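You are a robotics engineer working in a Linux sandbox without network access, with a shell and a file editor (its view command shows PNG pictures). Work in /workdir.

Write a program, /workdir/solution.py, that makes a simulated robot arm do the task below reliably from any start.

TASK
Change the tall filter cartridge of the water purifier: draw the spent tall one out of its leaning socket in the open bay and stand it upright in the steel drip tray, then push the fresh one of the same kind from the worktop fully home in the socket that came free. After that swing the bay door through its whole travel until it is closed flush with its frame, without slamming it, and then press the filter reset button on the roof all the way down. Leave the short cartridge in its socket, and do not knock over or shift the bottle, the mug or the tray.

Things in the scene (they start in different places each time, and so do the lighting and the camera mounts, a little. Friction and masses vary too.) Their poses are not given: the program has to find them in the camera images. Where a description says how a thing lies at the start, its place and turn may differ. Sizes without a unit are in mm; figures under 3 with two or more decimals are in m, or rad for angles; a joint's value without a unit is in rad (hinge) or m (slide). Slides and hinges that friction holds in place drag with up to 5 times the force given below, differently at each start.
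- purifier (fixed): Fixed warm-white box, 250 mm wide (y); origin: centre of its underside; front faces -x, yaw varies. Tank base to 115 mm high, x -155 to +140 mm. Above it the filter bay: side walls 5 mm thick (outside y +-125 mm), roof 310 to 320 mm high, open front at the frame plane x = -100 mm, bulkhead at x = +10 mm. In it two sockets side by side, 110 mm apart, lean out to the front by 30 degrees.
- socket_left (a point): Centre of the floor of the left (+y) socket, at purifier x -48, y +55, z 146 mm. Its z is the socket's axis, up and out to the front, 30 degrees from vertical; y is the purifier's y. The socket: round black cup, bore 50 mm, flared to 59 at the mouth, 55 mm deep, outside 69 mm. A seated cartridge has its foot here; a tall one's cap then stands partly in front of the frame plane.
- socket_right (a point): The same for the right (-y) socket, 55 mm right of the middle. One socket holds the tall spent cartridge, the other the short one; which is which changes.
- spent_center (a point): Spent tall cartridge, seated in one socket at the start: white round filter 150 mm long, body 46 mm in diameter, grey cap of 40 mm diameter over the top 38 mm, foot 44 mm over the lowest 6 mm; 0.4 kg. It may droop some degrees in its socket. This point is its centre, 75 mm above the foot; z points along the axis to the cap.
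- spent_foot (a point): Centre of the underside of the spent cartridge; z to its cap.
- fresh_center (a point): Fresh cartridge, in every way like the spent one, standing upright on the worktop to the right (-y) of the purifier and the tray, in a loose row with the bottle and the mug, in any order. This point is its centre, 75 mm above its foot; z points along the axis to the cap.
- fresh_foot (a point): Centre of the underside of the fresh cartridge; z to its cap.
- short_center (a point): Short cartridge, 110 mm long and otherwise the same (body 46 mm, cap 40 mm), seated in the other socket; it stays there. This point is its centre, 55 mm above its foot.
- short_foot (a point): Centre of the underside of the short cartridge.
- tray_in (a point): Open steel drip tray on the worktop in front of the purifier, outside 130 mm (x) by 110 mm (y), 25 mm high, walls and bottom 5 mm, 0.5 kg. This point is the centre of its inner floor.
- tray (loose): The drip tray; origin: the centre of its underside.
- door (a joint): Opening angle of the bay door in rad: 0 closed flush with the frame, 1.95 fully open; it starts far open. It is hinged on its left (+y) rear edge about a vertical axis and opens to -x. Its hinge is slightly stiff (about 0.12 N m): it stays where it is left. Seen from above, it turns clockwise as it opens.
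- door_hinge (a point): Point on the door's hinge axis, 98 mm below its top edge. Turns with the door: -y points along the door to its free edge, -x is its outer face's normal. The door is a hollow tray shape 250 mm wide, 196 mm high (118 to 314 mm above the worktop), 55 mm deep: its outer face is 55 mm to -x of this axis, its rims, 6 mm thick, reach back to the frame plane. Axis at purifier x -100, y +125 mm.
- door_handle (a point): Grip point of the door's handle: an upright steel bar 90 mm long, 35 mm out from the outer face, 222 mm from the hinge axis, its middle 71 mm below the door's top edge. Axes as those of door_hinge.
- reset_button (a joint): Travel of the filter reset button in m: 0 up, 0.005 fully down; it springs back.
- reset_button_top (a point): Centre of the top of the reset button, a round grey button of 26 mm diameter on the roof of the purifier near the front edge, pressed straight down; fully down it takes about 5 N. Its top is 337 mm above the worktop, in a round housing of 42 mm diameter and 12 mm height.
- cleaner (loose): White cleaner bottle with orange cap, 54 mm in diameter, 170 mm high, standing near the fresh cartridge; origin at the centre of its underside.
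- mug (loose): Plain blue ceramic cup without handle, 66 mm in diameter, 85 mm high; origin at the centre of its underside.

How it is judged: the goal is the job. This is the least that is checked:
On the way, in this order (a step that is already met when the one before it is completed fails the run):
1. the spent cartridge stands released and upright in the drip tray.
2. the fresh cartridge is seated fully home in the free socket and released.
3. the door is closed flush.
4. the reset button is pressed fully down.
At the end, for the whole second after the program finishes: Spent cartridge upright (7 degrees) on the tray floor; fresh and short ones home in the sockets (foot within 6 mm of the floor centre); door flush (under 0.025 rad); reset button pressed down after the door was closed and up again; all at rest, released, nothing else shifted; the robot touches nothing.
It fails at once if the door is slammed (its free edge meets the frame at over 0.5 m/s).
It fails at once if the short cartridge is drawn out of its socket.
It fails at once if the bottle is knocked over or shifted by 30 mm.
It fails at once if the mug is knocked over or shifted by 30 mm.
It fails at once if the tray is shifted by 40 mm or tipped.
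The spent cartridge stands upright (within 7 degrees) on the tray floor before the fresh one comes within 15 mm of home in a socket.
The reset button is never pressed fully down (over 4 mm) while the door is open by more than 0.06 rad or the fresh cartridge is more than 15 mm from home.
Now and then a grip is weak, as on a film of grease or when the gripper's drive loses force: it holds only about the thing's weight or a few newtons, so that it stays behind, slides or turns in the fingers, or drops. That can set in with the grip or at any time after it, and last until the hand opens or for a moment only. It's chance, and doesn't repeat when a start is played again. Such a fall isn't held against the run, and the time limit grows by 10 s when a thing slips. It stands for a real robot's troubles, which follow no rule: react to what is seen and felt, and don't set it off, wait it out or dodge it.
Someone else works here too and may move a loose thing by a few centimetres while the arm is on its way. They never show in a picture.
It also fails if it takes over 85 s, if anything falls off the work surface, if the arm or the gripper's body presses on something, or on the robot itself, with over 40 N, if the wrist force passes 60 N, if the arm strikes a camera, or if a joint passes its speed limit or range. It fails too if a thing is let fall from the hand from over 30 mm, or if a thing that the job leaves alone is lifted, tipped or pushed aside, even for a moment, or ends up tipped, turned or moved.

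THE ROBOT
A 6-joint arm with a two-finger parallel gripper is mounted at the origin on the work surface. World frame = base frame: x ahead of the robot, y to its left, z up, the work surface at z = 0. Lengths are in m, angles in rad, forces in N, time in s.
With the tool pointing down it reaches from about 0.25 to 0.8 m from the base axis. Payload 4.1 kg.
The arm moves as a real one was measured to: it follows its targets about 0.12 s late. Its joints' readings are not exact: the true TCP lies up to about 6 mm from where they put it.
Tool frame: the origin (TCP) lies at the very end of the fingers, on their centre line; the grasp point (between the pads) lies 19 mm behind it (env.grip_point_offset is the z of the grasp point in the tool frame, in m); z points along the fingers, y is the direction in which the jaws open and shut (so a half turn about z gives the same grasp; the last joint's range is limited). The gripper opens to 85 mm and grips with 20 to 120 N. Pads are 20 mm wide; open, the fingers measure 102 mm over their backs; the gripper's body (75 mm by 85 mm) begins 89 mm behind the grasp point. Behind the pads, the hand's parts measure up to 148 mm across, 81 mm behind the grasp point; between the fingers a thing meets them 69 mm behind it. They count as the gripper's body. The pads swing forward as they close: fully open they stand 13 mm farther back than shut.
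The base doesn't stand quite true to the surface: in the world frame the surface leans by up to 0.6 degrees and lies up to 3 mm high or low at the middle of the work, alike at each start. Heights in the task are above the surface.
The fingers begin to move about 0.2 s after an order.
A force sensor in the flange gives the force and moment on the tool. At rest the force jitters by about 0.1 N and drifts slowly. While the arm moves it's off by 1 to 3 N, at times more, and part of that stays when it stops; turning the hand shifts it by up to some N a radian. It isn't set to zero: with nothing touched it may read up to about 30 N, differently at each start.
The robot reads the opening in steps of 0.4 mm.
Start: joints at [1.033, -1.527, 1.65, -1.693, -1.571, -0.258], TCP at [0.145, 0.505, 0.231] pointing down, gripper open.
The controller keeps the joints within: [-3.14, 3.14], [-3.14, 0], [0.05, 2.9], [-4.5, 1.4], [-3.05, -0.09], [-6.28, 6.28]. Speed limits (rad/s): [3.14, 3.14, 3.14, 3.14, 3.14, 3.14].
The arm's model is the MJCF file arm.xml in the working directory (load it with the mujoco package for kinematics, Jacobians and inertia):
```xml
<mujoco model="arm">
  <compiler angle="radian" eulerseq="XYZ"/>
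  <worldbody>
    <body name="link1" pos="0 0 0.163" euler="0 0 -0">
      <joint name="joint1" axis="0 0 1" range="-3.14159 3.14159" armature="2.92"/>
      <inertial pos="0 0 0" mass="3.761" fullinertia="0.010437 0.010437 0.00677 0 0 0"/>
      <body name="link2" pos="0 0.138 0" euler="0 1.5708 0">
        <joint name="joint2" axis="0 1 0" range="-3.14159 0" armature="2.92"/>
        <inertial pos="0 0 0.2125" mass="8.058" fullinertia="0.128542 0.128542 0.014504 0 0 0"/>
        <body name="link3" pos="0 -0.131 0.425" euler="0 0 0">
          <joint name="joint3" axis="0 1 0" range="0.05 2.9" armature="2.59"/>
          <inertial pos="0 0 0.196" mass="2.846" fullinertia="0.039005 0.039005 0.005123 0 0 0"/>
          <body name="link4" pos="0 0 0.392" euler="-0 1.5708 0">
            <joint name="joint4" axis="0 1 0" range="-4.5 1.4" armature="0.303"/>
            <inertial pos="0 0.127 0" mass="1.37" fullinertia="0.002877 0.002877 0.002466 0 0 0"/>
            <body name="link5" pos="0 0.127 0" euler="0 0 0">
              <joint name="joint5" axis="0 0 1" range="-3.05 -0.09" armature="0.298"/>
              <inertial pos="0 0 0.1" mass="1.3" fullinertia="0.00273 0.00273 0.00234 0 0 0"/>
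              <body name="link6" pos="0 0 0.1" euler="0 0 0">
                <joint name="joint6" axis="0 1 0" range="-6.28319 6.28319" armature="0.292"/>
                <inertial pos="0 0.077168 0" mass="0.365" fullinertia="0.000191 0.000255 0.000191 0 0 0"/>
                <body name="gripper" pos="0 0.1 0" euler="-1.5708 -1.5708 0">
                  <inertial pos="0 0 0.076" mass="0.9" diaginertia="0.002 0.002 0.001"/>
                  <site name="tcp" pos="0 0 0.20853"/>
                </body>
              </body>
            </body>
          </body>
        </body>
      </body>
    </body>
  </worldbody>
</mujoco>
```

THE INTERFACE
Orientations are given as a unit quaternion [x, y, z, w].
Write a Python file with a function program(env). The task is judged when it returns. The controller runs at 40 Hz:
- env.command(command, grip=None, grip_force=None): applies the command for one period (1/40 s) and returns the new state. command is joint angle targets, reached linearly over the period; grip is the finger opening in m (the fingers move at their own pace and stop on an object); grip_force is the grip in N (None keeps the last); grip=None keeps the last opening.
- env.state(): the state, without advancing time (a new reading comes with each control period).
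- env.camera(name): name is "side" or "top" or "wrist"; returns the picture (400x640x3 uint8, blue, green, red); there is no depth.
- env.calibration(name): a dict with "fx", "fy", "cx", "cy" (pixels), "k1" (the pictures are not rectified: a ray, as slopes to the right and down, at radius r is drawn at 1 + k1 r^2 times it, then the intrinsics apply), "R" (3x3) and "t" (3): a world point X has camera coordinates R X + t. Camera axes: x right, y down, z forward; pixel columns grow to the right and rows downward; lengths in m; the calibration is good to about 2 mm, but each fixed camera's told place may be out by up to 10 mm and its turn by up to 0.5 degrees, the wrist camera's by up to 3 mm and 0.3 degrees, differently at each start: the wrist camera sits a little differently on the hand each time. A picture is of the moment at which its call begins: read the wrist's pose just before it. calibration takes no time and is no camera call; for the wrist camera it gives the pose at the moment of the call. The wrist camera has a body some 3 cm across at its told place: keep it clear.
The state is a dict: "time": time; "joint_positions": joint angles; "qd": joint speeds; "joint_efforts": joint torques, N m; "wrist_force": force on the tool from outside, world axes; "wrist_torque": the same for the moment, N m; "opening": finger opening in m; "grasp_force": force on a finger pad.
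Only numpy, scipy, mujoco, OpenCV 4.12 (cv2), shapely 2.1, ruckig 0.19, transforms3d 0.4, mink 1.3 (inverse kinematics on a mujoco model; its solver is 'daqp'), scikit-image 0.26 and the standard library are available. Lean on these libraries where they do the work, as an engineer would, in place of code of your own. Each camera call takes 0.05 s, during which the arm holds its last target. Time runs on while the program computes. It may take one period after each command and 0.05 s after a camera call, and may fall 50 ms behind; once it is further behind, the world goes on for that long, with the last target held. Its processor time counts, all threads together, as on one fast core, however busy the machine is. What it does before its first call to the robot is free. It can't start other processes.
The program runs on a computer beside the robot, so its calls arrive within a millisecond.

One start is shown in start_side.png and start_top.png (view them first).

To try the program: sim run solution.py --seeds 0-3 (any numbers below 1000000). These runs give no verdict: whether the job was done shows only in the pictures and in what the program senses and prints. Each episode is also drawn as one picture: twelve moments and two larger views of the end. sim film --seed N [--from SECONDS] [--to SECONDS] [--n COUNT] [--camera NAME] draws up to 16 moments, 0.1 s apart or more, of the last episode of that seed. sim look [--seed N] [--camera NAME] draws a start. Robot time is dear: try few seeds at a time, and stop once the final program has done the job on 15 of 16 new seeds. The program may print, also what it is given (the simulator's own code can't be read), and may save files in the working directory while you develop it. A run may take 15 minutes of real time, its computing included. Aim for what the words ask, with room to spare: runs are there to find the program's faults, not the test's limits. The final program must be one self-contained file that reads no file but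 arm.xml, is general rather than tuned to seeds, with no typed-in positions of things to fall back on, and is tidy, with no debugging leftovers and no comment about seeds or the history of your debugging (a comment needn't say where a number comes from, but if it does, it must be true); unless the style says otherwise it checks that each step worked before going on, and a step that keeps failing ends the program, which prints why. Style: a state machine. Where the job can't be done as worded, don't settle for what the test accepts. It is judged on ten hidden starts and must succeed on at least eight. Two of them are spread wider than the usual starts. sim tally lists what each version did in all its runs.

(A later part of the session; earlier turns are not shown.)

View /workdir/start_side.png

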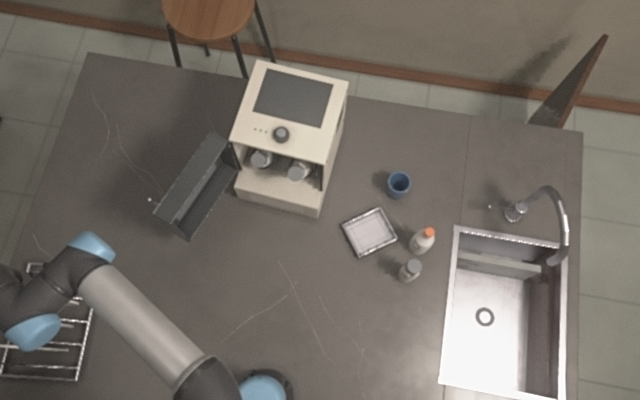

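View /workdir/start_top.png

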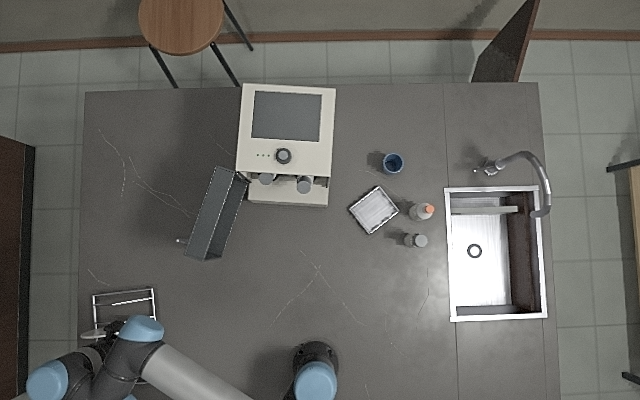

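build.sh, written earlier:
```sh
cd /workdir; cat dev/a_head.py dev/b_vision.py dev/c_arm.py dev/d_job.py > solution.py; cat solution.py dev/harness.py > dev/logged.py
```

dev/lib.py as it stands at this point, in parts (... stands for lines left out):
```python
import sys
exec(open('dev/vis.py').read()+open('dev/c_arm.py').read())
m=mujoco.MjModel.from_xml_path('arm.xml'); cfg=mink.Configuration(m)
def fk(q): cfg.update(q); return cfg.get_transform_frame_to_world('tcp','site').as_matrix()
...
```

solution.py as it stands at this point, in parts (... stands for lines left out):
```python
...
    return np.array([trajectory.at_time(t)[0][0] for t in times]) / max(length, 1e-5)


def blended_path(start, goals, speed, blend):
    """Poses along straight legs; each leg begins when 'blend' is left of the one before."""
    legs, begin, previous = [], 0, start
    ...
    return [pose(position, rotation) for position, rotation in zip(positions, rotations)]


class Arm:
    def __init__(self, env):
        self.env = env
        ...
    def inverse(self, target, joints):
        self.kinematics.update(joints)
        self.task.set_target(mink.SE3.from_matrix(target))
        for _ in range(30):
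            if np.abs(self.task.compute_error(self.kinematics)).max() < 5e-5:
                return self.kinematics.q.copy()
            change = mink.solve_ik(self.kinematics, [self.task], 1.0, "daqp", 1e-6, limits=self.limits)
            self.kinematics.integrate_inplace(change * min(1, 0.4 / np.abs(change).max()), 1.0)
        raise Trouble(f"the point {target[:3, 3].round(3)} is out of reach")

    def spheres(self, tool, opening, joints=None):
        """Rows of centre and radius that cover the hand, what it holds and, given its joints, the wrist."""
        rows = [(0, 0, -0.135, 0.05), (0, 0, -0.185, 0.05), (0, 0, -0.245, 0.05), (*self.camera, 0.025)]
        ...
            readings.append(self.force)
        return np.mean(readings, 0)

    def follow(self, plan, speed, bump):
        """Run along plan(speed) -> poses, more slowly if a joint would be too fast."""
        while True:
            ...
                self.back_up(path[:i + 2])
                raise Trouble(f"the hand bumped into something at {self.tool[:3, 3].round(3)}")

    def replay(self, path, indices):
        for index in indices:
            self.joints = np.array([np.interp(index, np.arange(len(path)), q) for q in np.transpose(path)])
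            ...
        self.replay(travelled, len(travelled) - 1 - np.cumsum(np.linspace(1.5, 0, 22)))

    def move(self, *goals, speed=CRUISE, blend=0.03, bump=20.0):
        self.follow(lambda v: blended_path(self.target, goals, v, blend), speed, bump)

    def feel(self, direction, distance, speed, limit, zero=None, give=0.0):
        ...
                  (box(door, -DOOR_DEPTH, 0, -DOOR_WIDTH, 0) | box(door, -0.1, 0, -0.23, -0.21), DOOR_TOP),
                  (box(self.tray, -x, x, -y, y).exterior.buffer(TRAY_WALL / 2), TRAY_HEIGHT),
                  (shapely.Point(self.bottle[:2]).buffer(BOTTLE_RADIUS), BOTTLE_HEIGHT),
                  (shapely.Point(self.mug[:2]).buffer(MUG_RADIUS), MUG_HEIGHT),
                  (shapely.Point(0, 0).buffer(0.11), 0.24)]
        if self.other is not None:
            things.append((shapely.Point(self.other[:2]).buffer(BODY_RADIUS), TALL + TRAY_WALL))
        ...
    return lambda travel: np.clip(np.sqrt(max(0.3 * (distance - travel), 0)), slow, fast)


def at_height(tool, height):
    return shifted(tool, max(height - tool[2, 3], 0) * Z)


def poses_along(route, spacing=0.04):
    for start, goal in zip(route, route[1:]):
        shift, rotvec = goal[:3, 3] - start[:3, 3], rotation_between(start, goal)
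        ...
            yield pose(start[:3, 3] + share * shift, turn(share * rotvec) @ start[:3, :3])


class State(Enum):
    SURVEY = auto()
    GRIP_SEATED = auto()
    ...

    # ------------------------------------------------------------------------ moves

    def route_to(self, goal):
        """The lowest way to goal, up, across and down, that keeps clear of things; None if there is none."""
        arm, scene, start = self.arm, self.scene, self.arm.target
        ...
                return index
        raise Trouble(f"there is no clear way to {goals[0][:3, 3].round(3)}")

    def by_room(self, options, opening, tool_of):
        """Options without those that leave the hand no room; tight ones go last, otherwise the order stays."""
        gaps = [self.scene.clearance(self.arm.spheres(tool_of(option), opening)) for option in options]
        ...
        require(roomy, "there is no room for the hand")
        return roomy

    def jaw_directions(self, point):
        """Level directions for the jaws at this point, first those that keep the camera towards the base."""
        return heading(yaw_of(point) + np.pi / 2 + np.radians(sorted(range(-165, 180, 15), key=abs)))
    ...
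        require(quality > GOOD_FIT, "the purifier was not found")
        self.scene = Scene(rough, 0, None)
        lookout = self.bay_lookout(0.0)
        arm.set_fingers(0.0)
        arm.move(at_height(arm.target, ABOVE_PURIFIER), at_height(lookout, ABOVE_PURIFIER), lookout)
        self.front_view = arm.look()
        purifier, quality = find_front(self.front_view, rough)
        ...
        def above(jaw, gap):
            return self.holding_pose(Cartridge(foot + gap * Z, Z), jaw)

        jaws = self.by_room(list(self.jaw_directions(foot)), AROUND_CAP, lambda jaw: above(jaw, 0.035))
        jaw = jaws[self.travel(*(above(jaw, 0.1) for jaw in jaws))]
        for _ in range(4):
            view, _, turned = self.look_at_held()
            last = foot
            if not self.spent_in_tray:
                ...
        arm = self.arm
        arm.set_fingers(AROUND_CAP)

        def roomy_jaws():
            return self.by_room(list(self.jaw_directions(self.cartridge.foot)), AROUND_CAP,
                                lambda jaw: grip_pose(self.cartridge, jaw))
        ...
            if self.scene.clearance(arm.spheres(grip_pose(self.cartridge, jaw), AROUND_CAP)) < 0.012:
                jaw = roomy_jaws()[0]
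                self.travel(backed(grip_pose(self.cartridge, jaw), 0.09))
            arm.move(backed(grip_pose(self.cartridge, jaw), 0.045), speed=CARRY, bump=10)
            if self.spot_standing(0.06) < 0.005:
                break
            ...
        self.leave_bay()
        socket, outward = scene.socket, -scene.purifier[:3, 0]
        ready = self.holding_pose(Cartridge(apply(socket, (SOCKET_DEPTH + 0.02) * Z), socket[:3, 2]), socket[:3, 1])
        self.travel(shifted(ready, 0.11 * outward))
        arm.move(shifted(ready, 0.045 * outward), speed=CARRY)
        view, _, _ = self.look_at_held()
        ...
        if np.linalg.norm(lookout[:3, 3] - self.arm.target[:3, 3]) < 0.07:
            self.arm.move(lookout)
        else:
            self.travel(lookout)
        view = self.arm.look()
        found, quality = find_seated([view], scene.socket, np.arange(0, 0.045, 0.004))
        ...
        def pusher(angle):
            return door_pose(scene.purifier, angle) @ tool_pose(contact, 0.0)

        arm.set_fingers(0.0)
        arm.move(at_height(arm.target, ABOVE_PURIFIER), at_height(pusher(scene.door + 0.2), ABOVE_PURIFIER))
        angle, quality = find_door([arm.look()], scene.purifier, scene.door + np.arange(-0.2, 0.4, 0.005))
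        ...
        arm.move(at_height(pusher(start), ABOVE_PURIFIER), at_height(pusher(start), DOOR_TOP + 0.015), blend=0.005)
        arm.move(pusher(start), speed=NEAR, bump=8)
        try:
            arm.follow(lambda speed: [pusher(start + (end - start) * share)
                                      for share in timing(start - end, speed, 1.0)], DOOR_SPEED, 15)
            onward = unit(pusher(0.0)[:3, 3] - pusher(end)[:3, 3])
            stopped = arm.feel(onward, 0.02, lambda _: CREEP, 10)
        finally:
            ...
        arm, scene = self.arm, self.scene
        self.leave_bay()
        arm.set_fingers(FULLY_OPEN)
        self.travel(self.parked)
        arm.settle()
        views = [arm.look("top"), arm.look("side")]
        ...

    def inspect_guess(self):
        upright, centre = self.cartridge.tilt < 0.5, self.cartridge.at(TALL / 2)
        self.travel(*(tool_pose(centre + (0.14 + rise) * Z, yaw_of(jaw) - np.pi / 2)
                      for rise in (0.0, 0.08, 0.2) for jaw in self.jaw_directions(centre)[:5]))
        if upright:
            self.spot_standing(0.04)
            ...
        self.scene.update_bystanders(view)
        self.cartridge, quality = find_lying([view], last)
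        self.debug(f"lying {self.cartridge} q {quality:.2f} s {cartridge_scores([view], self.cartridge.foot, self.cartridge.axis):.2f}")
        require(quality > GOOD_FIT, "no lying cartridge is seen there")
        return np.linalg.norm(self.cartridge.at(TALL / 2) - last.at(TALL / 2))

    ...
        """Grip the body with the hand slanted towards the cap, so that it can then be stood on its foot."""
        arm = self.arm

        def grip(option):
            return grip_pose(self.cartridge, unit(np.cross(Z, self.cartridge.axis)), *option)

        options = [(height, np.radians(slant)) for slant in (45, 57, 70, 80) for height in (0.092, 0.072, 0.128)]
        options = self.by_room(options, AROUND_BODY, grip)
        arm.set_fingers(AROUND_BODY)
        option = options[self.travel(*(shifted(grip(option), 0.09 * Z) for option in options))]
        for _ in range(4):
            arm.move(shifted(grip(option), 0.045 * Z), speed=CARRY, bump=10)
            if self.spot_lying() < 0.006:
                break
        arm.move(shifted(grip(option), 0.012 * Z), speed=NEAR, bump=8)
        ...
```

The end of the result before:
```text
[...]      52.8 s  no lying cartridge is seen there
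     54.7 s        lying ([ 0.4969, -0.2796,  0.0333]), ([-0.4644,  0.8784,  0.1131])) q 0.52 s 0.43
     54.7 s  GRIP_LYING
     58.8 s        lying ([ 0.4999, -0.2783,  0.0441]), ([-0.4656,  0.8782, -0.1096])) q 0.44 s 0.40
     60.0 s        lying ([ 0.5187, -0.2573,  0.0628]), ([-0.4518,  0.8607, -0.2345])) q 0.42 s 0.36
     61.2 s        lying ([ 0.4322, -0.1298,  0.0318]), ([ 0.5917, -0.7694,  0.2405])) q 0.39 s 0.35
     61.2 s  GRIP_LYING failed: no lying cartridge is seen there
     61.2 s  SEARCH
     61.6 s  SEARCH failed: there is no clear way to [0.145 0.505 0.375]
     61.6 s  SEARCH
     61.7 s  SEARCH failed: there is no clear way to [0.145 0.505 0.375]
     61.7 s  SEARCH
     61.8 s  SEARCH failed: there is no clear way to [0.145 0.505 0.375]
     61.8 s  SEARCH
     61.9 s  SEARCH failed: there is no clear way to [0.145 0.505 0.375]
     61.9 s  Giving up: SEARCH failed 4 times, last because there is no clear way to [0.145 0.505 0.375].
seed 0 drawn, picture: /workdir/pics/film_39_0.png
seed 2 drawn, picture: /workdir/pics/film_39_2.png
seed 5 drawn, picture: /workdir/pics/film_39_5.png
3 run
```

View /workdir/pics/film_39_2.png

View /workdir/pics/film_39_5.png

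View /workdir/pics/film_39_0.png

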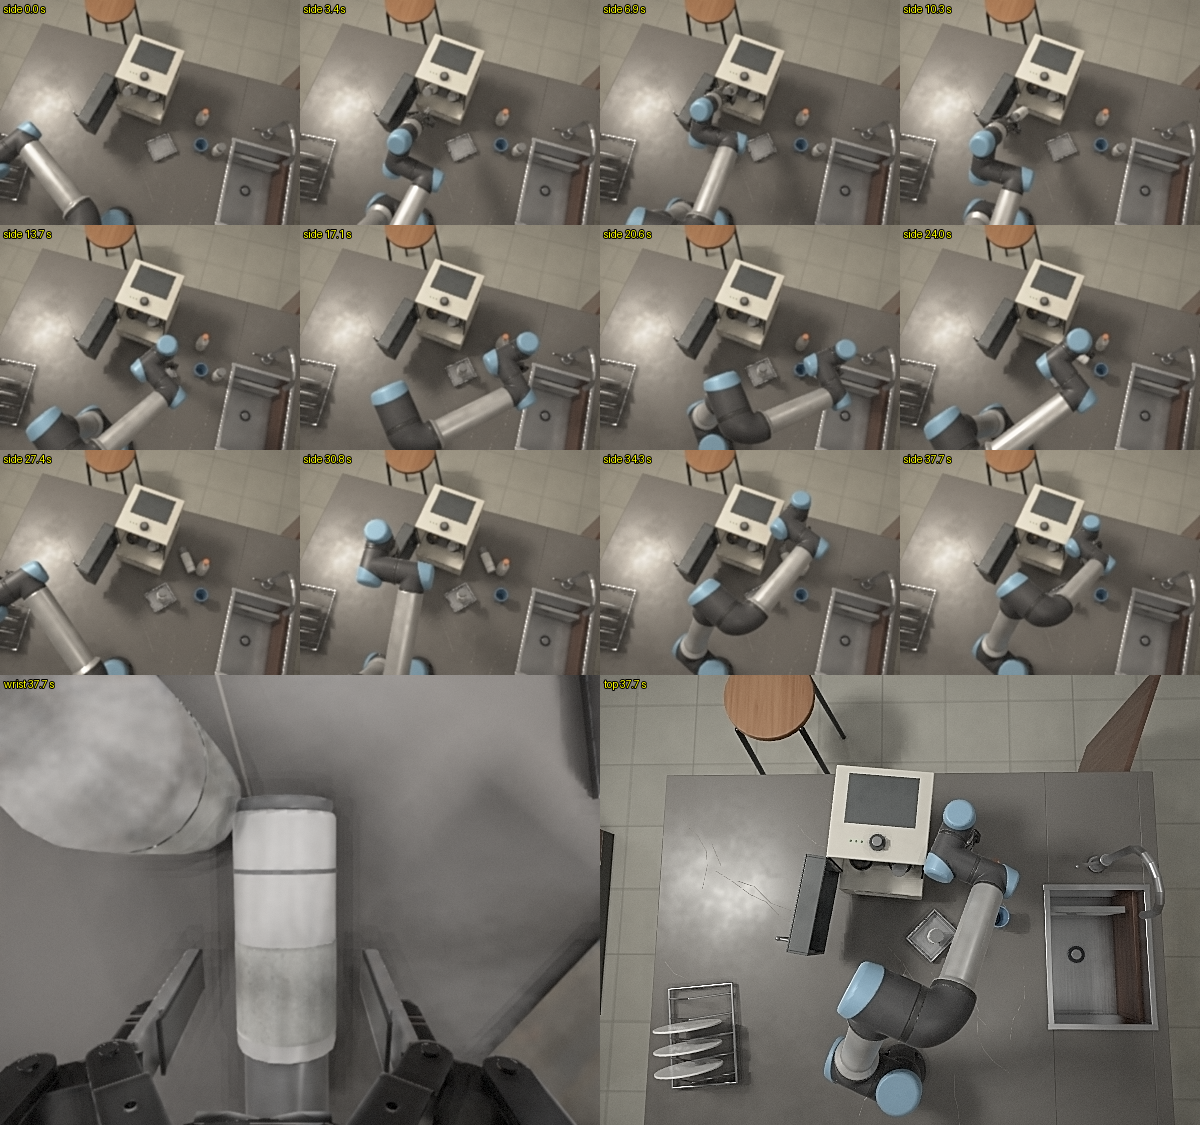

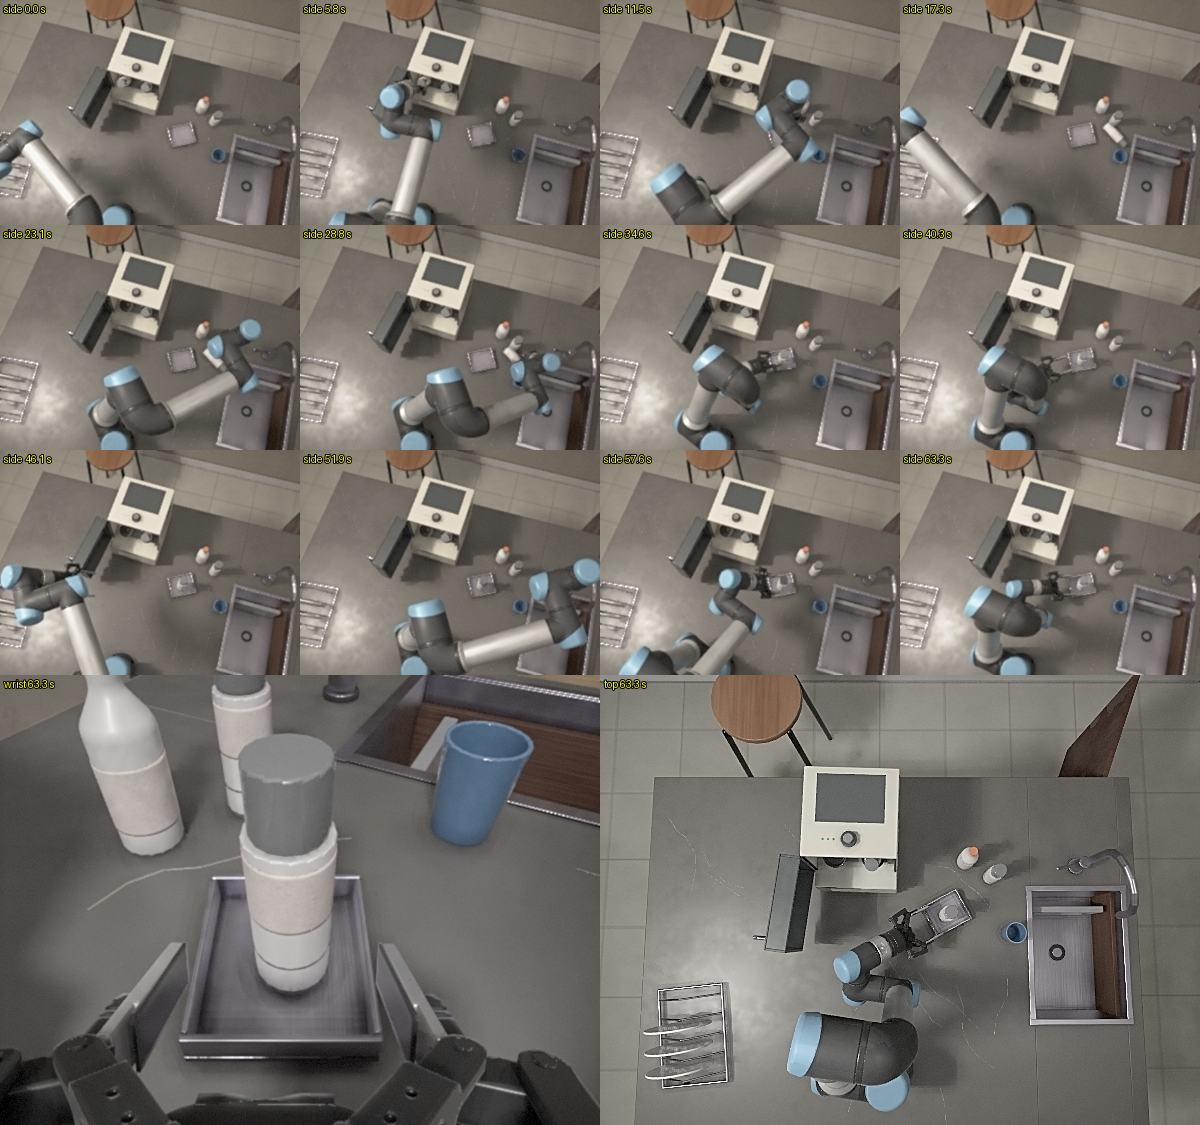

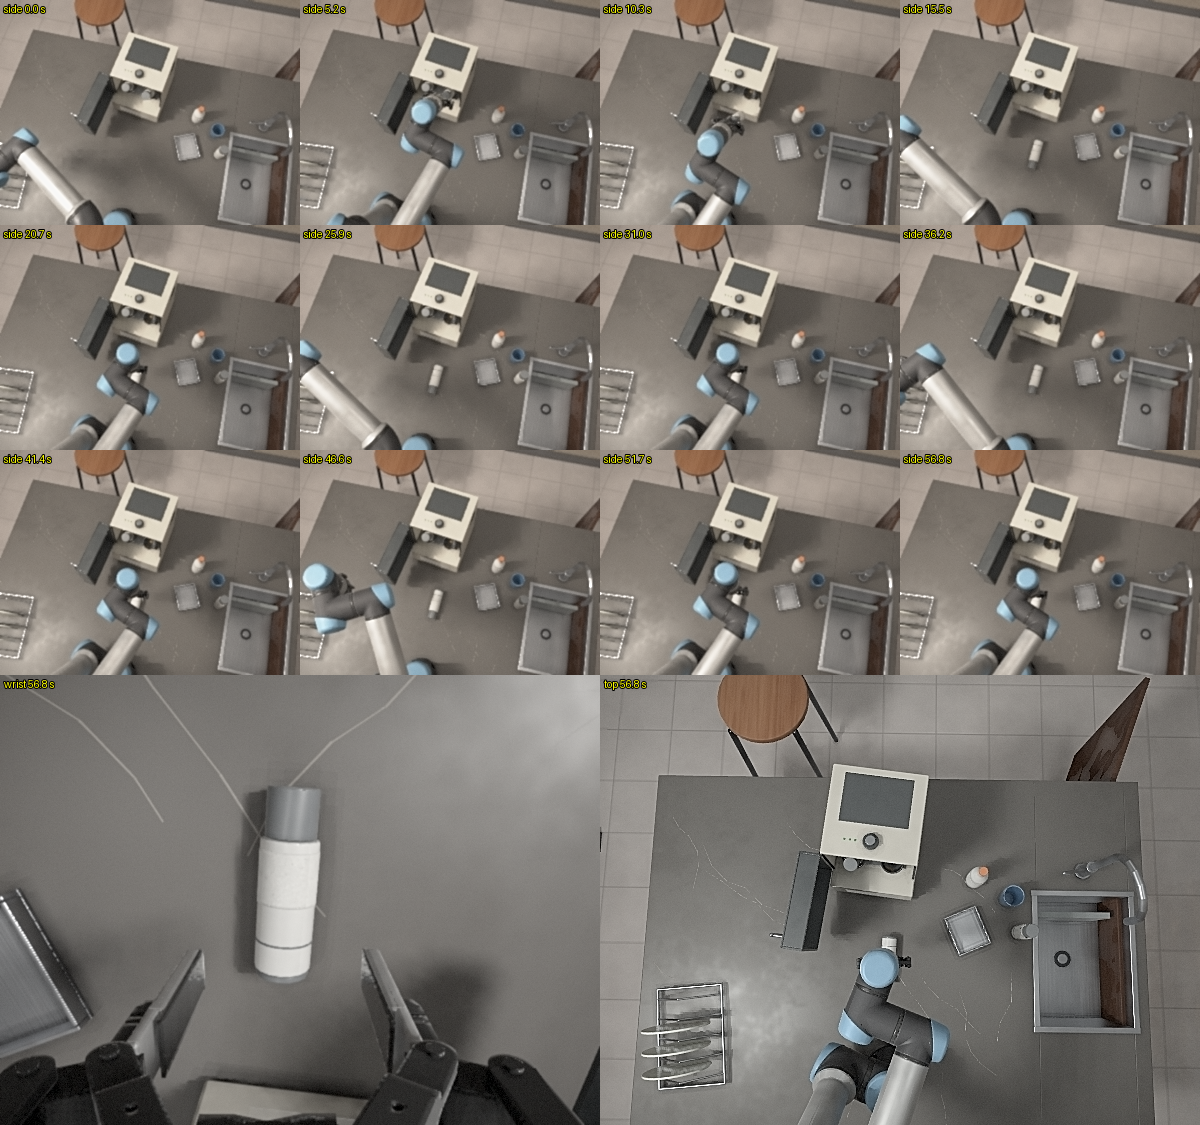

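```bash
cd /workdir; python - <<'E'
s=open('dev/c_arm.py').read()
a=s.index('def blended_path'); b=s.index('class Arm:')
s=s[:a]+'''def poses_between(start, goal, shares):
    shift, rotvec = goal[:3, 3] - start[:3, 3], rotation_between(start, goal)
    return [pose(start[:3, 3] + share * shift, turn(share * rotvec) @ start[:3, :3]) for share in shares]


# Spheres that cover the arm: link, centre in its frame, radius. The first six belong to the shoulder end.
ARM_SPHERES = [("link1", (0, 0, -0.1), 0.085), ("link1", (0, 0, 0), 0.085), ("link2", (0, 0, 0), 0.085),
               ("link2", (0, 0, 0.12), 0.065), ("link2", (0, 0, 0.22), 0.065), ("link2", (0, 0, 0.32), 0.065),
               ("link3", (0, 0.13, 0), 0.08), ("link3", (0, 0, 0), 0.08), ("link3", (0, 0, 0.11), 0.055),
               ("link3", (0, 0, 0.2), 0.05), ("link3", (0, 0, 0.29), 0.05), ("link4", (0, -0.01, 0), 0.062),
               ("link4", (0, 0.06, 0), 0.05), ("link5", (0, 0, -0.02), 0.062), ("link5", (0, 0, 0.045), 0.05),
               ("link6", (0, -0.02, 0), 0.06), ("link6", (0, 0.05, 0), 0.05)]


'''+s[b:]
a=s.index('    def spheres('); b=s.index('    def step(')
s=s[:a]+'''    def solve(self, target, near):
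        """Joints for a pose anywhere, with the last joint turned as little as possible from 'near'."""
        wrist = apply(target, -0.3 * Z)
        seeds = [np.array([yaw_of(wrist) - 0.3, -1.5, 1.9, -2.0, -1.57, roll]) for roll in np.arange(-3, 3.1)]
        seed = min(seeds, key=lambda q: np.linalg.norm(rotation_between(self.forward(q), target)))
        joints = self.inverse(target, seed)
        rolls = joints[5] + 2 * np.pi * np.array([-1, 0, 1])
        joints[5] = min(rolls[np.abs(rolls) < 5.6], key=lambda roll: abs(roll - near[5]))
        return joints

    def hand_spheres(self, tool, opening):
        """Rows of centre and radius that cover the hand and what it holds; the first four are its body."""
        rows = [(0, 0, -0.135, 0.05), (0, 0, -0.185, 0.05), (*self.camera, 0.025), (0, 0, -0.1, 0.03)]
        for hand in (1, -1):
            rows += [(0, hand * (opening / 2 + out), -back, radius) for out, back, radius in
                     ((0.003, 0.014, 0.012), (0.004, 0.036, 0.013), (0.008, 0.062, 0.017))]
            rows.append((0, hand * 0.05, -0.1, 0.026))
        if self.held is not None:
            rows += [(*self.held.at(height), BODY_RADIUS + 0.003) for height in (0.015, 0.05, 0.085, 0.13)]
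        rows = np.array(rows)
        rows[:, :3] = apply(tool, rows[:, :3])
        return rows

    def arm_spheres(self, joints):
        self.kinematics.update(joints)
        bodies = self.kinematics.data.body
        return np.array([(*(bodies(link).xpos + bodies(link).xmat.reshape(3, 3) @ centre), radius)
                         for link, centre, radius in ARM_SPHERES])

'''+s[b:]
a=s.index('    def follow('); b=s.index('    def replay(')
s=s[:a]+'''    def joints_along(self, targets, joints):
        path = [joints]
        for target in targets:
            path.append(self.inverse(target, path[-1]))
        return np.array(path)

    def leg(self, joints, goal, speed):
        """The joint path to a pose along a straight line, or directly to a set of joints; and its length."""
        start, end = self.forward(joints), goal if goal.ndim == 2 else self.forward(goal)
        angle = np.linalg.norm(rotation_between(start, end)) if goal.ndim == 2 else np.abs(goal - joints).max()
        length = max(np.linalg.norm(end[:3, 3] - start[:3, 3]), 0.22 * angle, 1e-5)
        shares = timing(length, speed, np.clip(3 * speed, 0.5, 1.2))
        if goal.ndim == 2:
            return self.joints_along(poses_between(start, goal, shares), joints), shares * length
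        return joints + np.append(0, shares)[:, None] * (goal - joints), shares * length

    def blended(self, goals, speed, blend):
        """The joint path through the goals; each leg begins when 'blend' is left of the one before."""
        path, begin = self.joints[None], 0
        for goal in goals:
            leg, covered = self.leg(path[-1], goal, speed)
            path = np.pad(path, ((0, max(begin + len(leg) - len(path), 0)), (0, 0)), "edge")
            path = path + np.pad(leg - leg[0], ((begin, len(path) - begin - len(leg)), (0, 0)), "edge")
            begin += max(np.searchsorted(covered, covered[-1] - blend), len(covered) // 2)
        return path

    def follow(self, plan, speed, bump):
        """Run along plan(speed) -> joint path, more slowly if a joint would be too fast."""
        path = plan(speed)
        while (excess := np.abs(np.diff(path, axis=0)).max() / PERIOD / JOINT_SPEED) > 1:
            speed *= 0.9 / excess
            path = plan(speed)
        for i in range(1, len(path)):
            self.joints, self.target = path[i], self.forward(path[i])
            try:
                self.step()
            except Slipped:
                self.brake(path[i:])
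                raise
            if np.linalg.norm(self.force - self.usual_force) > bump:
                self.back_up(path[:i + 1])
                raise Trouble(f"the hand bumped into something at {self.tool[:3, 3].round(3)}")

'''+s[b:]
s=s.replace("self.follow(lambda v: blended_path(self.target, goals, v, blend), speed, bump)","self.follow(lambda v: self.blended(goals, v, blend), speed, bump)")
s=s.replace("for _ in range(30):\n            if np.abs(self.task","for _ in range(25):\n            if np.abs(self.task")
open('dev/c_arm.py','w').write(s)

s=open('dev/d_job.py').read()
a=s.index('def poses_along'); b=s.index('class State(')
s=s[:a]+s[b:]
s=s.replace('''MUG_HEIGHT),
                  (shapely.Point(0, 0).buffer(0.11), 0.24)]''','''MUG_HEIGHT)]''')
a=s.index('    def route_to('); b=s.index('    def by_room(')
s=s[:a]+'''    def is_clear(self, path, hand_gap, arm_gap=0.012):
        """Whether, at all these joints, the robot keeps these gaps to things, and clear of itself and the worktop."""
        arm = self.arm
        links = np.array([arm.arm_spheres(joints) for joints in path])
        hands = np.array([arm.hand_spheres(arm.forward(joints), arm.opening) for joints in path])
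        outer = np.concatenate([links[:, 11:], hands[:, :4]], 1)
        return ((outer[..., 2] - outer[..., 3]).min() > self.scene.level + 0.015
                and gap_between(np.concatenate([links[:, 11:], hands], 1), links[:, :6]) > 0.005
                and gap_between(hands, links[:, 8:12]) > 0.005
                and self.scene.clearance(links[:, 3:].reshape(-1, 4)) > arm_gap
                and self.scene.clearance(hands.reshape(-1, 4)) > hand_gap)

    def route_to(self, goal, onward):
        """The lowest way to goal, up, across and down, that keeps clear of things; None if there is none.

        onward: the pose that the hand will go to afterwards, which has to be possible too.
        """
        arm, start = self.arm, self.arm.target
        corner = apply(self.scene.purifier, (TANK_FRONT - 0.09, -HALF_WIDTH - 0.09, 0.0))
        lowest = max(start[2, 3], goal[2, 3])
        try:
            end = arm.solve(goal, arm.joints)
            if not self.is_clear(arm.joints_along(poses_between(goal, onward, (0.5, 1.0)), end), 0.0):
                return None
            for height in lowest + np.array([0.0, 0.025, 0.05, 0.08, 0.12, 0.16, 0.21, 0.27]):
                up, over = at_height(start, height), at_height(goal, height)
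                rise = arm.joints_along(poses_between(start, up, (0.5, 1.0)), arm.joints)
                sink = arm.joints_along(poses_between(goal, over, (0.5, 1.0)), end)
                if not self.is_clear(sink, 0.0):
                    return None
                before, after = (level_distance(tool[:3, 3], corner) for tool in (up, over))
                between = rise[-1] + (sink[-1] - rise[-1]) * before / (before + after)
                for stops in ([], [pose([*corner[:2], height], arm.forward(between)[:3, :3])]):
                    across = [rise[-1], *(arm.inverse(stop, between) for stop in stops), sink[-1]]
                    path = np.vstack([np.linspace(a, b, 2 + int(np.abs(b - a).max() / 0.08))
                                      for a, b in zip(across, across[1:])])
                    if self.is_clear(path, 0.025):
                        return [up, *across[1:], goal]
        except Trouble:
            pass
        return None

    def travel(self, goals, onwards=None):
        """Go to the first of these goals that has a clear way, and return its index."""
        for index, (goal, onward) in enumerate(zip(goals, onwards or goals)):
            route = self.route_to(goal, onward)
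            if route is not None:
                self.arm.move(*route, speed=CRUISE if self.arm.held is None else CARRY, blend=0.025)
                return index
        raise Trouble(f"there is no clear way to {goals[0][:3, 3].round(3)}")

    def approach(self, options, opening, tool_of, hover):
        """Travel to hover(tool_of(option)) for the first option that leaves the hand room, and return it."""
        tools = [tool_of(option) for option in options]
        gaps = [self.scene.clearance(self.arm.hand_spheres(tool, opening)) for tool in tools]
        order = [i for i in sorted(range(len(options)), key=lambda i: -min(gaps[i], 0.02)) if gaps[i] > 0.002]
        require(order, "there is no room for the hand")
        return options[order[self.travel([hover(tools[i]) for i in order], [tools[i] for i in order])]]

'''+s[s.index('    def jaw_directions('):]
s=s.replace('''def at_height(''','''def gap_between(spheres, others):
    """The least gap between two sets of spheres, over a series of moments."""
    distances = np.linalg.norm(spheres[:, :, None, :3] - others[:, None, :, :3], axis=-1)
    return (distances - spheres[:, :, None, 3] - others[:, None, :, 3]).min()


def at_height(''')
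s=s.replace('''        jaws = self.by_room(list(self.jaw_directions(foot)), AROUND_CAP, lambda jaw: above(jaw, 0.035))
        jaw = jaws[self.travel(*(above(jaw, 0.1) for jaw in jaws))]
''','''        held, arm.held = arm.held, arm.held
        jaw = self.approach(self.jaw_directions(foot), AROUND_BODY, lambda jaw: above(jaw, 0.0),
                            lambda tool: shifted(tool, 0.1 * Z))
'''.replace("        held, arm.held = arm.held, arm.held\n",""))
a=s.index('        def roomy_jaws'); b=s.index('            arm.move(backed(grip_pose(self.cartridge, jaw), 0.045)')
s=s[:a]+'''        def hover():
            return self.approach(self.jaw_directions(self.cartridge.foot), AROUND_CAP,
                                 lambda jaw: grip_pose(self.cartridge, jaw), lambda tool: backed(tool, 0.09))

        jaw = hover()
        self.spot_standing(0.06)
        for _ in range(5):
            if self.scene.clearance(arm.hand_spheres(grip_pose(self.cartridge, jaw), AROUND_CAP)) < 0.012:
                jaw = hover()
'''+s[b:]
s=s.replace("self.travel(shifted(ready, 0.11 * outward))","self.travel([shifted(ready, 0.11 * outward)])").replace("self.travel(lookout)","self.travel([lookout])").replace("self.travel(self.parked)","self.travel([self.parked])")
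s=s.replace('''        self.travel(*(tool_pose(centre + (0.14 + rise) * Z, yaw_of(jaw) - np.pi / 2)
                      for rise in (0.0, 0.08, 0.2) for jaw in self.jaw_directions(centre)[:5]))''','''        self.travel([tool_pose(centre + rise * Z, yaw_of(jaw) - np.pi / 2)
                     for rise in (0.14, 0.22, 0.34) for jaw in self.jaw_directions(centre)[:5:2]])''')
a=s.index('        def grip(option):'); b=s.index('        for _ in range(4):\n            arm.move(shifted(grip(option)')
s=s[:a]+'''        def grip(option):
            height, slant = option
            return grip_pose(self.cartridge, np.sign(slant) * unit(np.cross(Z, self.cartridge.axis)), height, slant)

        # A negative slant puts the camera on the cap's side, so that it is on top when the cartridge stands.
        options = [(height, np.radians(slant)) for height in (0.092, 0.128, 0.072)
                   for slant in (45, -45, 60, -60, -75, -88)]
        arm.set_fingers(AROUND_BODY)
        option = self.approach(options, AROUND_BODY, grip, lambda tool: shifted(tool, 0.09 * Z))
'''+s[b:]
s=s.replace('''            arm.follow(lambda speed: [pusher(start + (end - start) * share)
                                      for share in timing(start - end, speed, 1.0)], DOOR_SPEED, 15)
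''','''            arm.follow(swing, DOOR_SPEED, 15)
''').replace('''        arm.set_fingers(0.0)
        arm.move(at_height(arm.target, ABOVE_PURIFIER), at_height(pusher(''','''        def swing(speed):
            angles = start + (end - start) * timing(start - end, speed, 1.0)
            return arm.joints_along(map(pusher, angles), arm.joints)

        arm.set_fingers(0.0)
        arm.move(at_height(arm.target, ABOVE_PURIFIER), at_height(pusher(''')
s=s.replace('''require(quality > GOOD_FIT, "no lying''','''require(quality > 0.53, "no lying''')
open('dev/d_job.py','w').write(s)
E
cat > dev/fake.py <<'E'
# kinematic stand-in for the robot, for testing the planner only
import sys,time,collections
exec(open('solution.py').read())
np.set_printoptions(precision=3,suppress=True,linewidth=170)
class Fake:
    def __init__(s): s.q=np.array([1.033,-1.527,1.65,-1.693,-1.571,-.258]); s.t=0; s.o=.064; s.k=mink.Configuration(mujoco.MjModel.from_xml_path('arm.xml'))
    def state(s): return dict(time=s.t,joint_positions=s.q,qd=np.zeros(6),wrist_force=np.zeros(3),opening=s.o,grasp_force=70)
    def command(s,q,grip=None,**k):
        s.q=np.array(q); s.t+=.025
        if grip is not None: s.o=grip
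        return s.state()
    def calibration(s,n):
        s.k.update(s.q); T=np.linalg.inv(s.k.get_transform_frame_to_world('tcp','site').as_matrix()@pose((.08,.009,-.19))); return dict(R=T[:3,:3],t=T[:3,3])
def scene(rng):
    e=Fake(); j=Job(e); wide=1.6 if rng.random()<.4 else 1
    P=pose((.70+wide*rng.uniform(-.025,.025),.08+wide*rng.uniform(-.045,.045),0),turn(wide*rng.uniform(-.13,.17)*Z))
    j.scene=sc=Scene(P,rng.choice([-1,1]),rng.uniform(1.55,1.9))
    while True:
        sc.tray=pose((rng.uniform(.36,.53),rng.uniform(-.3,-.1),0),turn(rng.uniform(0,3)*Z))
        p=np.array([[rng.uniform(.32,.68),rng.uniform(-.43,-.19),0] for _ in range(3)]); l=apply(np.linalg.inv(P),[*p,sc.tray[:3,3]])
        if min(level_distance(p,np.roll(p,1,0)))>.08 and min(level_distance(p,sc.tray[:3,3]))>.105 and max(l[:3,1])<-.25 and (l[3,0]<-.24 or l[3,1]<-.22): break
    sc.bottle,sc.mug,sc.other=p
    j.arm.move(j.parked); return e,j,sc
E
cat > dev/p1.py <<'E'
exec(open('dev/fake.py').read())
res=collections.Counter(); T=[];C=[];H=[]
for seed in range(150):
    rng=np.random.default_rng(seed); e,j,sc=scene(rng); a=j.arm; step='start'
    try:
        a.move(at_height(j.bay_lookout(0),.375),j.bay_lookout(0))
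        S=sc.socket; c=Cartridge(apply(S,.077*Z),unit(S[:3,:3]@[-.1,0,1])); a.move(grip_pose(c,S[:3,1])); e.o=.036; a.step(); a.held=Cartridge(.117*Z,-Z)
        t=e.t; c0=time.process_time(); step='tray'; j.leave_bay(); foot=j.place_in_tray()
        jaw=j.approach(j.jaw_directions(foot),AROUND_BODY,lambda jaw:j.holding_pose(Cartridge(foot,Z),jaw),lambda t:shifted(t,.1*Z)); t1=e.t-t
        a.set_fingers(.064); j.cartridge=Cartridge(sc.other,Z); sc.other=foot; step='fresh'; t=e.t
        jaw=j.approach(j.jaw_directions(j.cartridge.foot),AROUND_CAP,lambda jaw:grip_pose(j.cartridge,jaw),lambda t:backed(t,.09)); t2=e.t-t
        a.move(backed(grip_pose(j.cartridge,jaw),.02)); e.o=.036; a.step(); a.held=Cartridge(.117*Z,-Z); step='insert'; t=e.t
        g=shifted(j.holding_pose(Cartridge(apply(S,.075*Z),S[:3,2]),S[:3,1]),-.11*sc.purifier[:3,0]); r=j.route_to(g,g); j.travel([g]); H.append((r[0][2,3],len(r)))
        T.append((t1,t2,e.t-t)); C.append(time.process_time()-c0); step='roof'; a.held=None
        a.move(at_height(a.target,.375),sc.purifier@tool_pose(BUTTON_TOP+[0,0,.055],0,np.radians(8)),sc.purifier@tool_pose(BUTTON_TOP+[0,0,.03],0)); res['ok']+=1
    except Trouble as x: res[step]+=1; print(seed,step,x,sc.purifier[:2,3])
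print(res,np.mean(T,0),np.max(T,0),np.mean(C),np.max(C),collections.Counter((round(h,2),n) for h,n in H))
E
cat > dev/p2.py <<'E'
exec(open('dev/fake.py').read())
res=collections.Counter(); T=[];C=[]
for seed in range(150):
    rng=np.random.default_rng(seed); e,j,sc=scene(rng); a=j.arm
    while True:
        ax=heading(rng.uniform(0,6.28)); c=Cartridge(np.array([rng.uniform(.3,.62),rng.uniform(-.38,.12),.023])-.075*ax,ax)
        if sc.clearance(np.array([[*c.at(h),.023] for h in np.arange(.02,.14,.02)]))>0 and not sc.in_tray(c.at(.075)): break
    j.cartridge=c; j.spot_lying=lambda:0; j.look_at_held=lambda:(None,0,0)
    def close(): e.o=.042; a.step(); a.held=j.cartridge.moved(np.linalg.inv(a.tool))
    j.close_fingers=close; j.spent_in_tray=seed%2
    if j.spent_in_tray: sc.other=sc.tray[:3,3]
    t=e.t; c0=time.process_time()
    try:
        step='inspect'; j.inspect_guess(); step='grip'; j.grip_lying(); step='stand'; sl=np.degrees(angle_between(a.held.axis,-Z))
        foot=j.place_on_worktop() if j.spent_in_tray else j.place_in_tray()
        jaw=j.approach(j.jaw_directions(foot),AROUND_BODY,lambda jaw:j.holding_pose(Cartridge(foot,Z),jaw),lambda t:shifted(t,.1*Z))
        a.move(j.holding_pose(Cartridge(foot,Z),jaw)); a.set_fingers(.072); step='back'; a.move(backed(a.target,.09)); step='next'
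        if j.spent_in_tray: j.cartridge=Cartridge(foot,Z)
        else: j.cartridge=Cartridge(sc.other,Z); sc.other=foot
        j.approach(j.jaw_directions(j.cartridge.foot),AROUND_CAP,lambda jaw:grip_pose(j.cartridge,jaw),lambda t:backed(t,.09))
        res['ok',round(sl)]+=1; T.append(e.t-t); C.append(time.process_time()-c0)
    except Trouble as x: res[step]+=1; print(seed,step,x,c.at(.075),c.axis,'%.1f'%(time.process_time()-c0))
print(res,np.mean(T),np.max(T),np.mean(C),np.max(C))
E
sh dev/build.sh; python dev/p1.py & python dev/p2.py > data/p2.txt; wait; cat data/p2.txt
```

```text
Counter({'ok': 150}) [2.485 1.108 2.446] [3.325 1.575 3.175] 0.09182894694666667 0.13231412200000037 Counter({(np.float64(0.31), 3): 88, (np.float64(0.31), 4): 59, (np.float64(0.34), 3): 2, (np.float64(0.34), 4): 1})
12 grip there is no room for the hand [0.512 0.009 0.023] [ 0.264 -0.964  0.   ] 0.0
28 back the point [ 0.539 -0.116  0.105] is out of reach [ 0.357 -0.12   0.023] [-0.554  0.832  0.   ] 0.1
38 back the point [ 0.444 -0.178  0.133] is out of reach [ 0.332 -0.107  0.023] [-0.297  0.955  0.   ] 0.1
44 grip there is no room for the hand [0.371 0.099 0.023] [0.863 0.505 0.   ] 0.0
46 back the point [ 0.549 -0.246  0.11 ] is out of reach [ 0.342 -0.154  0.023] [-0.974  0.228  0.   ] 0.1
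49 grip there is no room for the hand [0.485 0.055 0.023] [ 0.531 -0.848  0.   ] 0.0
60 grip there is no room for the hand [ 0.576 -0.212  0.023] [0.91  0.414 0.   ] 0.0
62 grip there is no room for the hand [0.504 0.045 0.023] [ 0.489 -0.872  0.   ] 0.0
71 back the point [ 0.52  -0.106  0.072] is out of reach [ 0.603 -0.299  0.023] [-0.277  0.961  0.   ] 0.1
72 back the point [ 0.408 -0.182  0.129] is out of reach [ 0.335 -0.293  0.023] [-0.848  0.53   0.   ] 0.1
76 back the point [ 0.51  -0.133  0.079] is out of reach [ 0.537 -0.194  0.023] [-0.848 -0.531  0.   ] 0.1
78 back the point [ 0.53  -0.145  0.118] is out of reach [0.323 0.017 0.023] [0.568 0.823 0.   ] 0.1
80 grip there is no room for the hand [ 0.456 -0.009  0.023] [0.519 0.855 0.   ] 0.0
84 stand there is no clear way to [ 0.487 -0.242  0.177] [0.488 0.068 0.023] [ 0.995 -0.104  0.   ] 0.1
91 stand there is no clear way to [0.476 0.015 0.172] [ 0.616 -0.105  0.023] [-0.103  0.995  0.   ] 0.2
92 back the point [ 0.403 -0.346  0.079] is out of reach [ 0.526 -0.327  0.023] [0.161 0.987 0.   ] 0.1
100 back the point [ 0.464 -0.128  0.123] is out of reach [0.305 0.037 0.023] [-0.558 -0.83   0.   ] 0.1
102 back the point [ 0.468 -0.102  0.133] is out of reach [ 0.324 -0.234  0.023] [-0.282  0.959  0.   ] 0.1
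111 grip there is no room for the hand [ 0.379 -0.035  0.023] [0.95  0.311 0.   ] 0.0
114 grip there is no room for the hand [0.455 0.087 0.023] [0.952 0.306 0.   ] 0.0
118 back the point [ 0.407 -0.188  0.131] is out of reach [ 0.379 -0.055  0.023] [-0.247 -0.969  0.   ] 0.1
124 back the point [ 0.488 -0.183  0.135] is out of reach [0.491 0.117 0.023] [-0.578  0.816  0.   ] 0.2
125 stand there is no clear way to [0.448 0.022 0.228] [ 0.486 -0.04   0.023] [ 0.312 -0.95   0.   ] 0.2
127 grip there is no room for the hand [0.487 0.061 0.023] [ 0.319 -0.948  0.   ] 0.0
131 stand there is no clear way to [0.452 0.037 0.19 ] [0.414 0.027 0.023] [ 0.501 -0.866  0.   ] 0.1
132 back the point [ 0.496 -0.252  0.104] is out of reach [ 0.35  -0.03   0.023] [-0.98  -0.199  0.   ] 0.1
138 back the point [ 0.535 -0.133  0.109] is out of reach [ 0.31  -0.184  0.023] [-0.993  0.121  0.   ] 0.1
139 grip there is no room for the hand [0.509 0.111 0.023] [-0.173  0.985  0.   ] 0.0
140 next there is no clear way to [ 0.63  -0.394  0.207] [ 0.538 -0.235  0.023] [-0.058 -0.998  0.   ] 1.5
141 grip there is no room for the hand [0.494 0.072 0.023] [0.159 0.987 0.   ] 0.0
142 back the point [ 0.486 -0.293  0.116] is out of reach [0.378 0.052 0.023] [-0.993 -0.115  0.   ] 0.1
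144 grip there is no room for the hand [ 0.364 -0.232  0.023] [0.987 0.158 0.   ] 0.0
145 grip there is no room for the hand [ 0.503 -0.283  0.023] [-0.997 -0.077  0.   ] 0.0
149 grip there is no room for the hand [ 0.505 -0.092  0.023] [-0.175  0.985  0.   ] 0.0
Counter({('ok', 45): 51, ('ok', 88): 25, ('ok', 60): 22, ('ok', 75): 18, 'back': 15, 'grip': 14, 'stand': 4, 'next': 1}) 12.775862068965642 16.125000000000103 0.18441396031896554 0.37736712599999933
```

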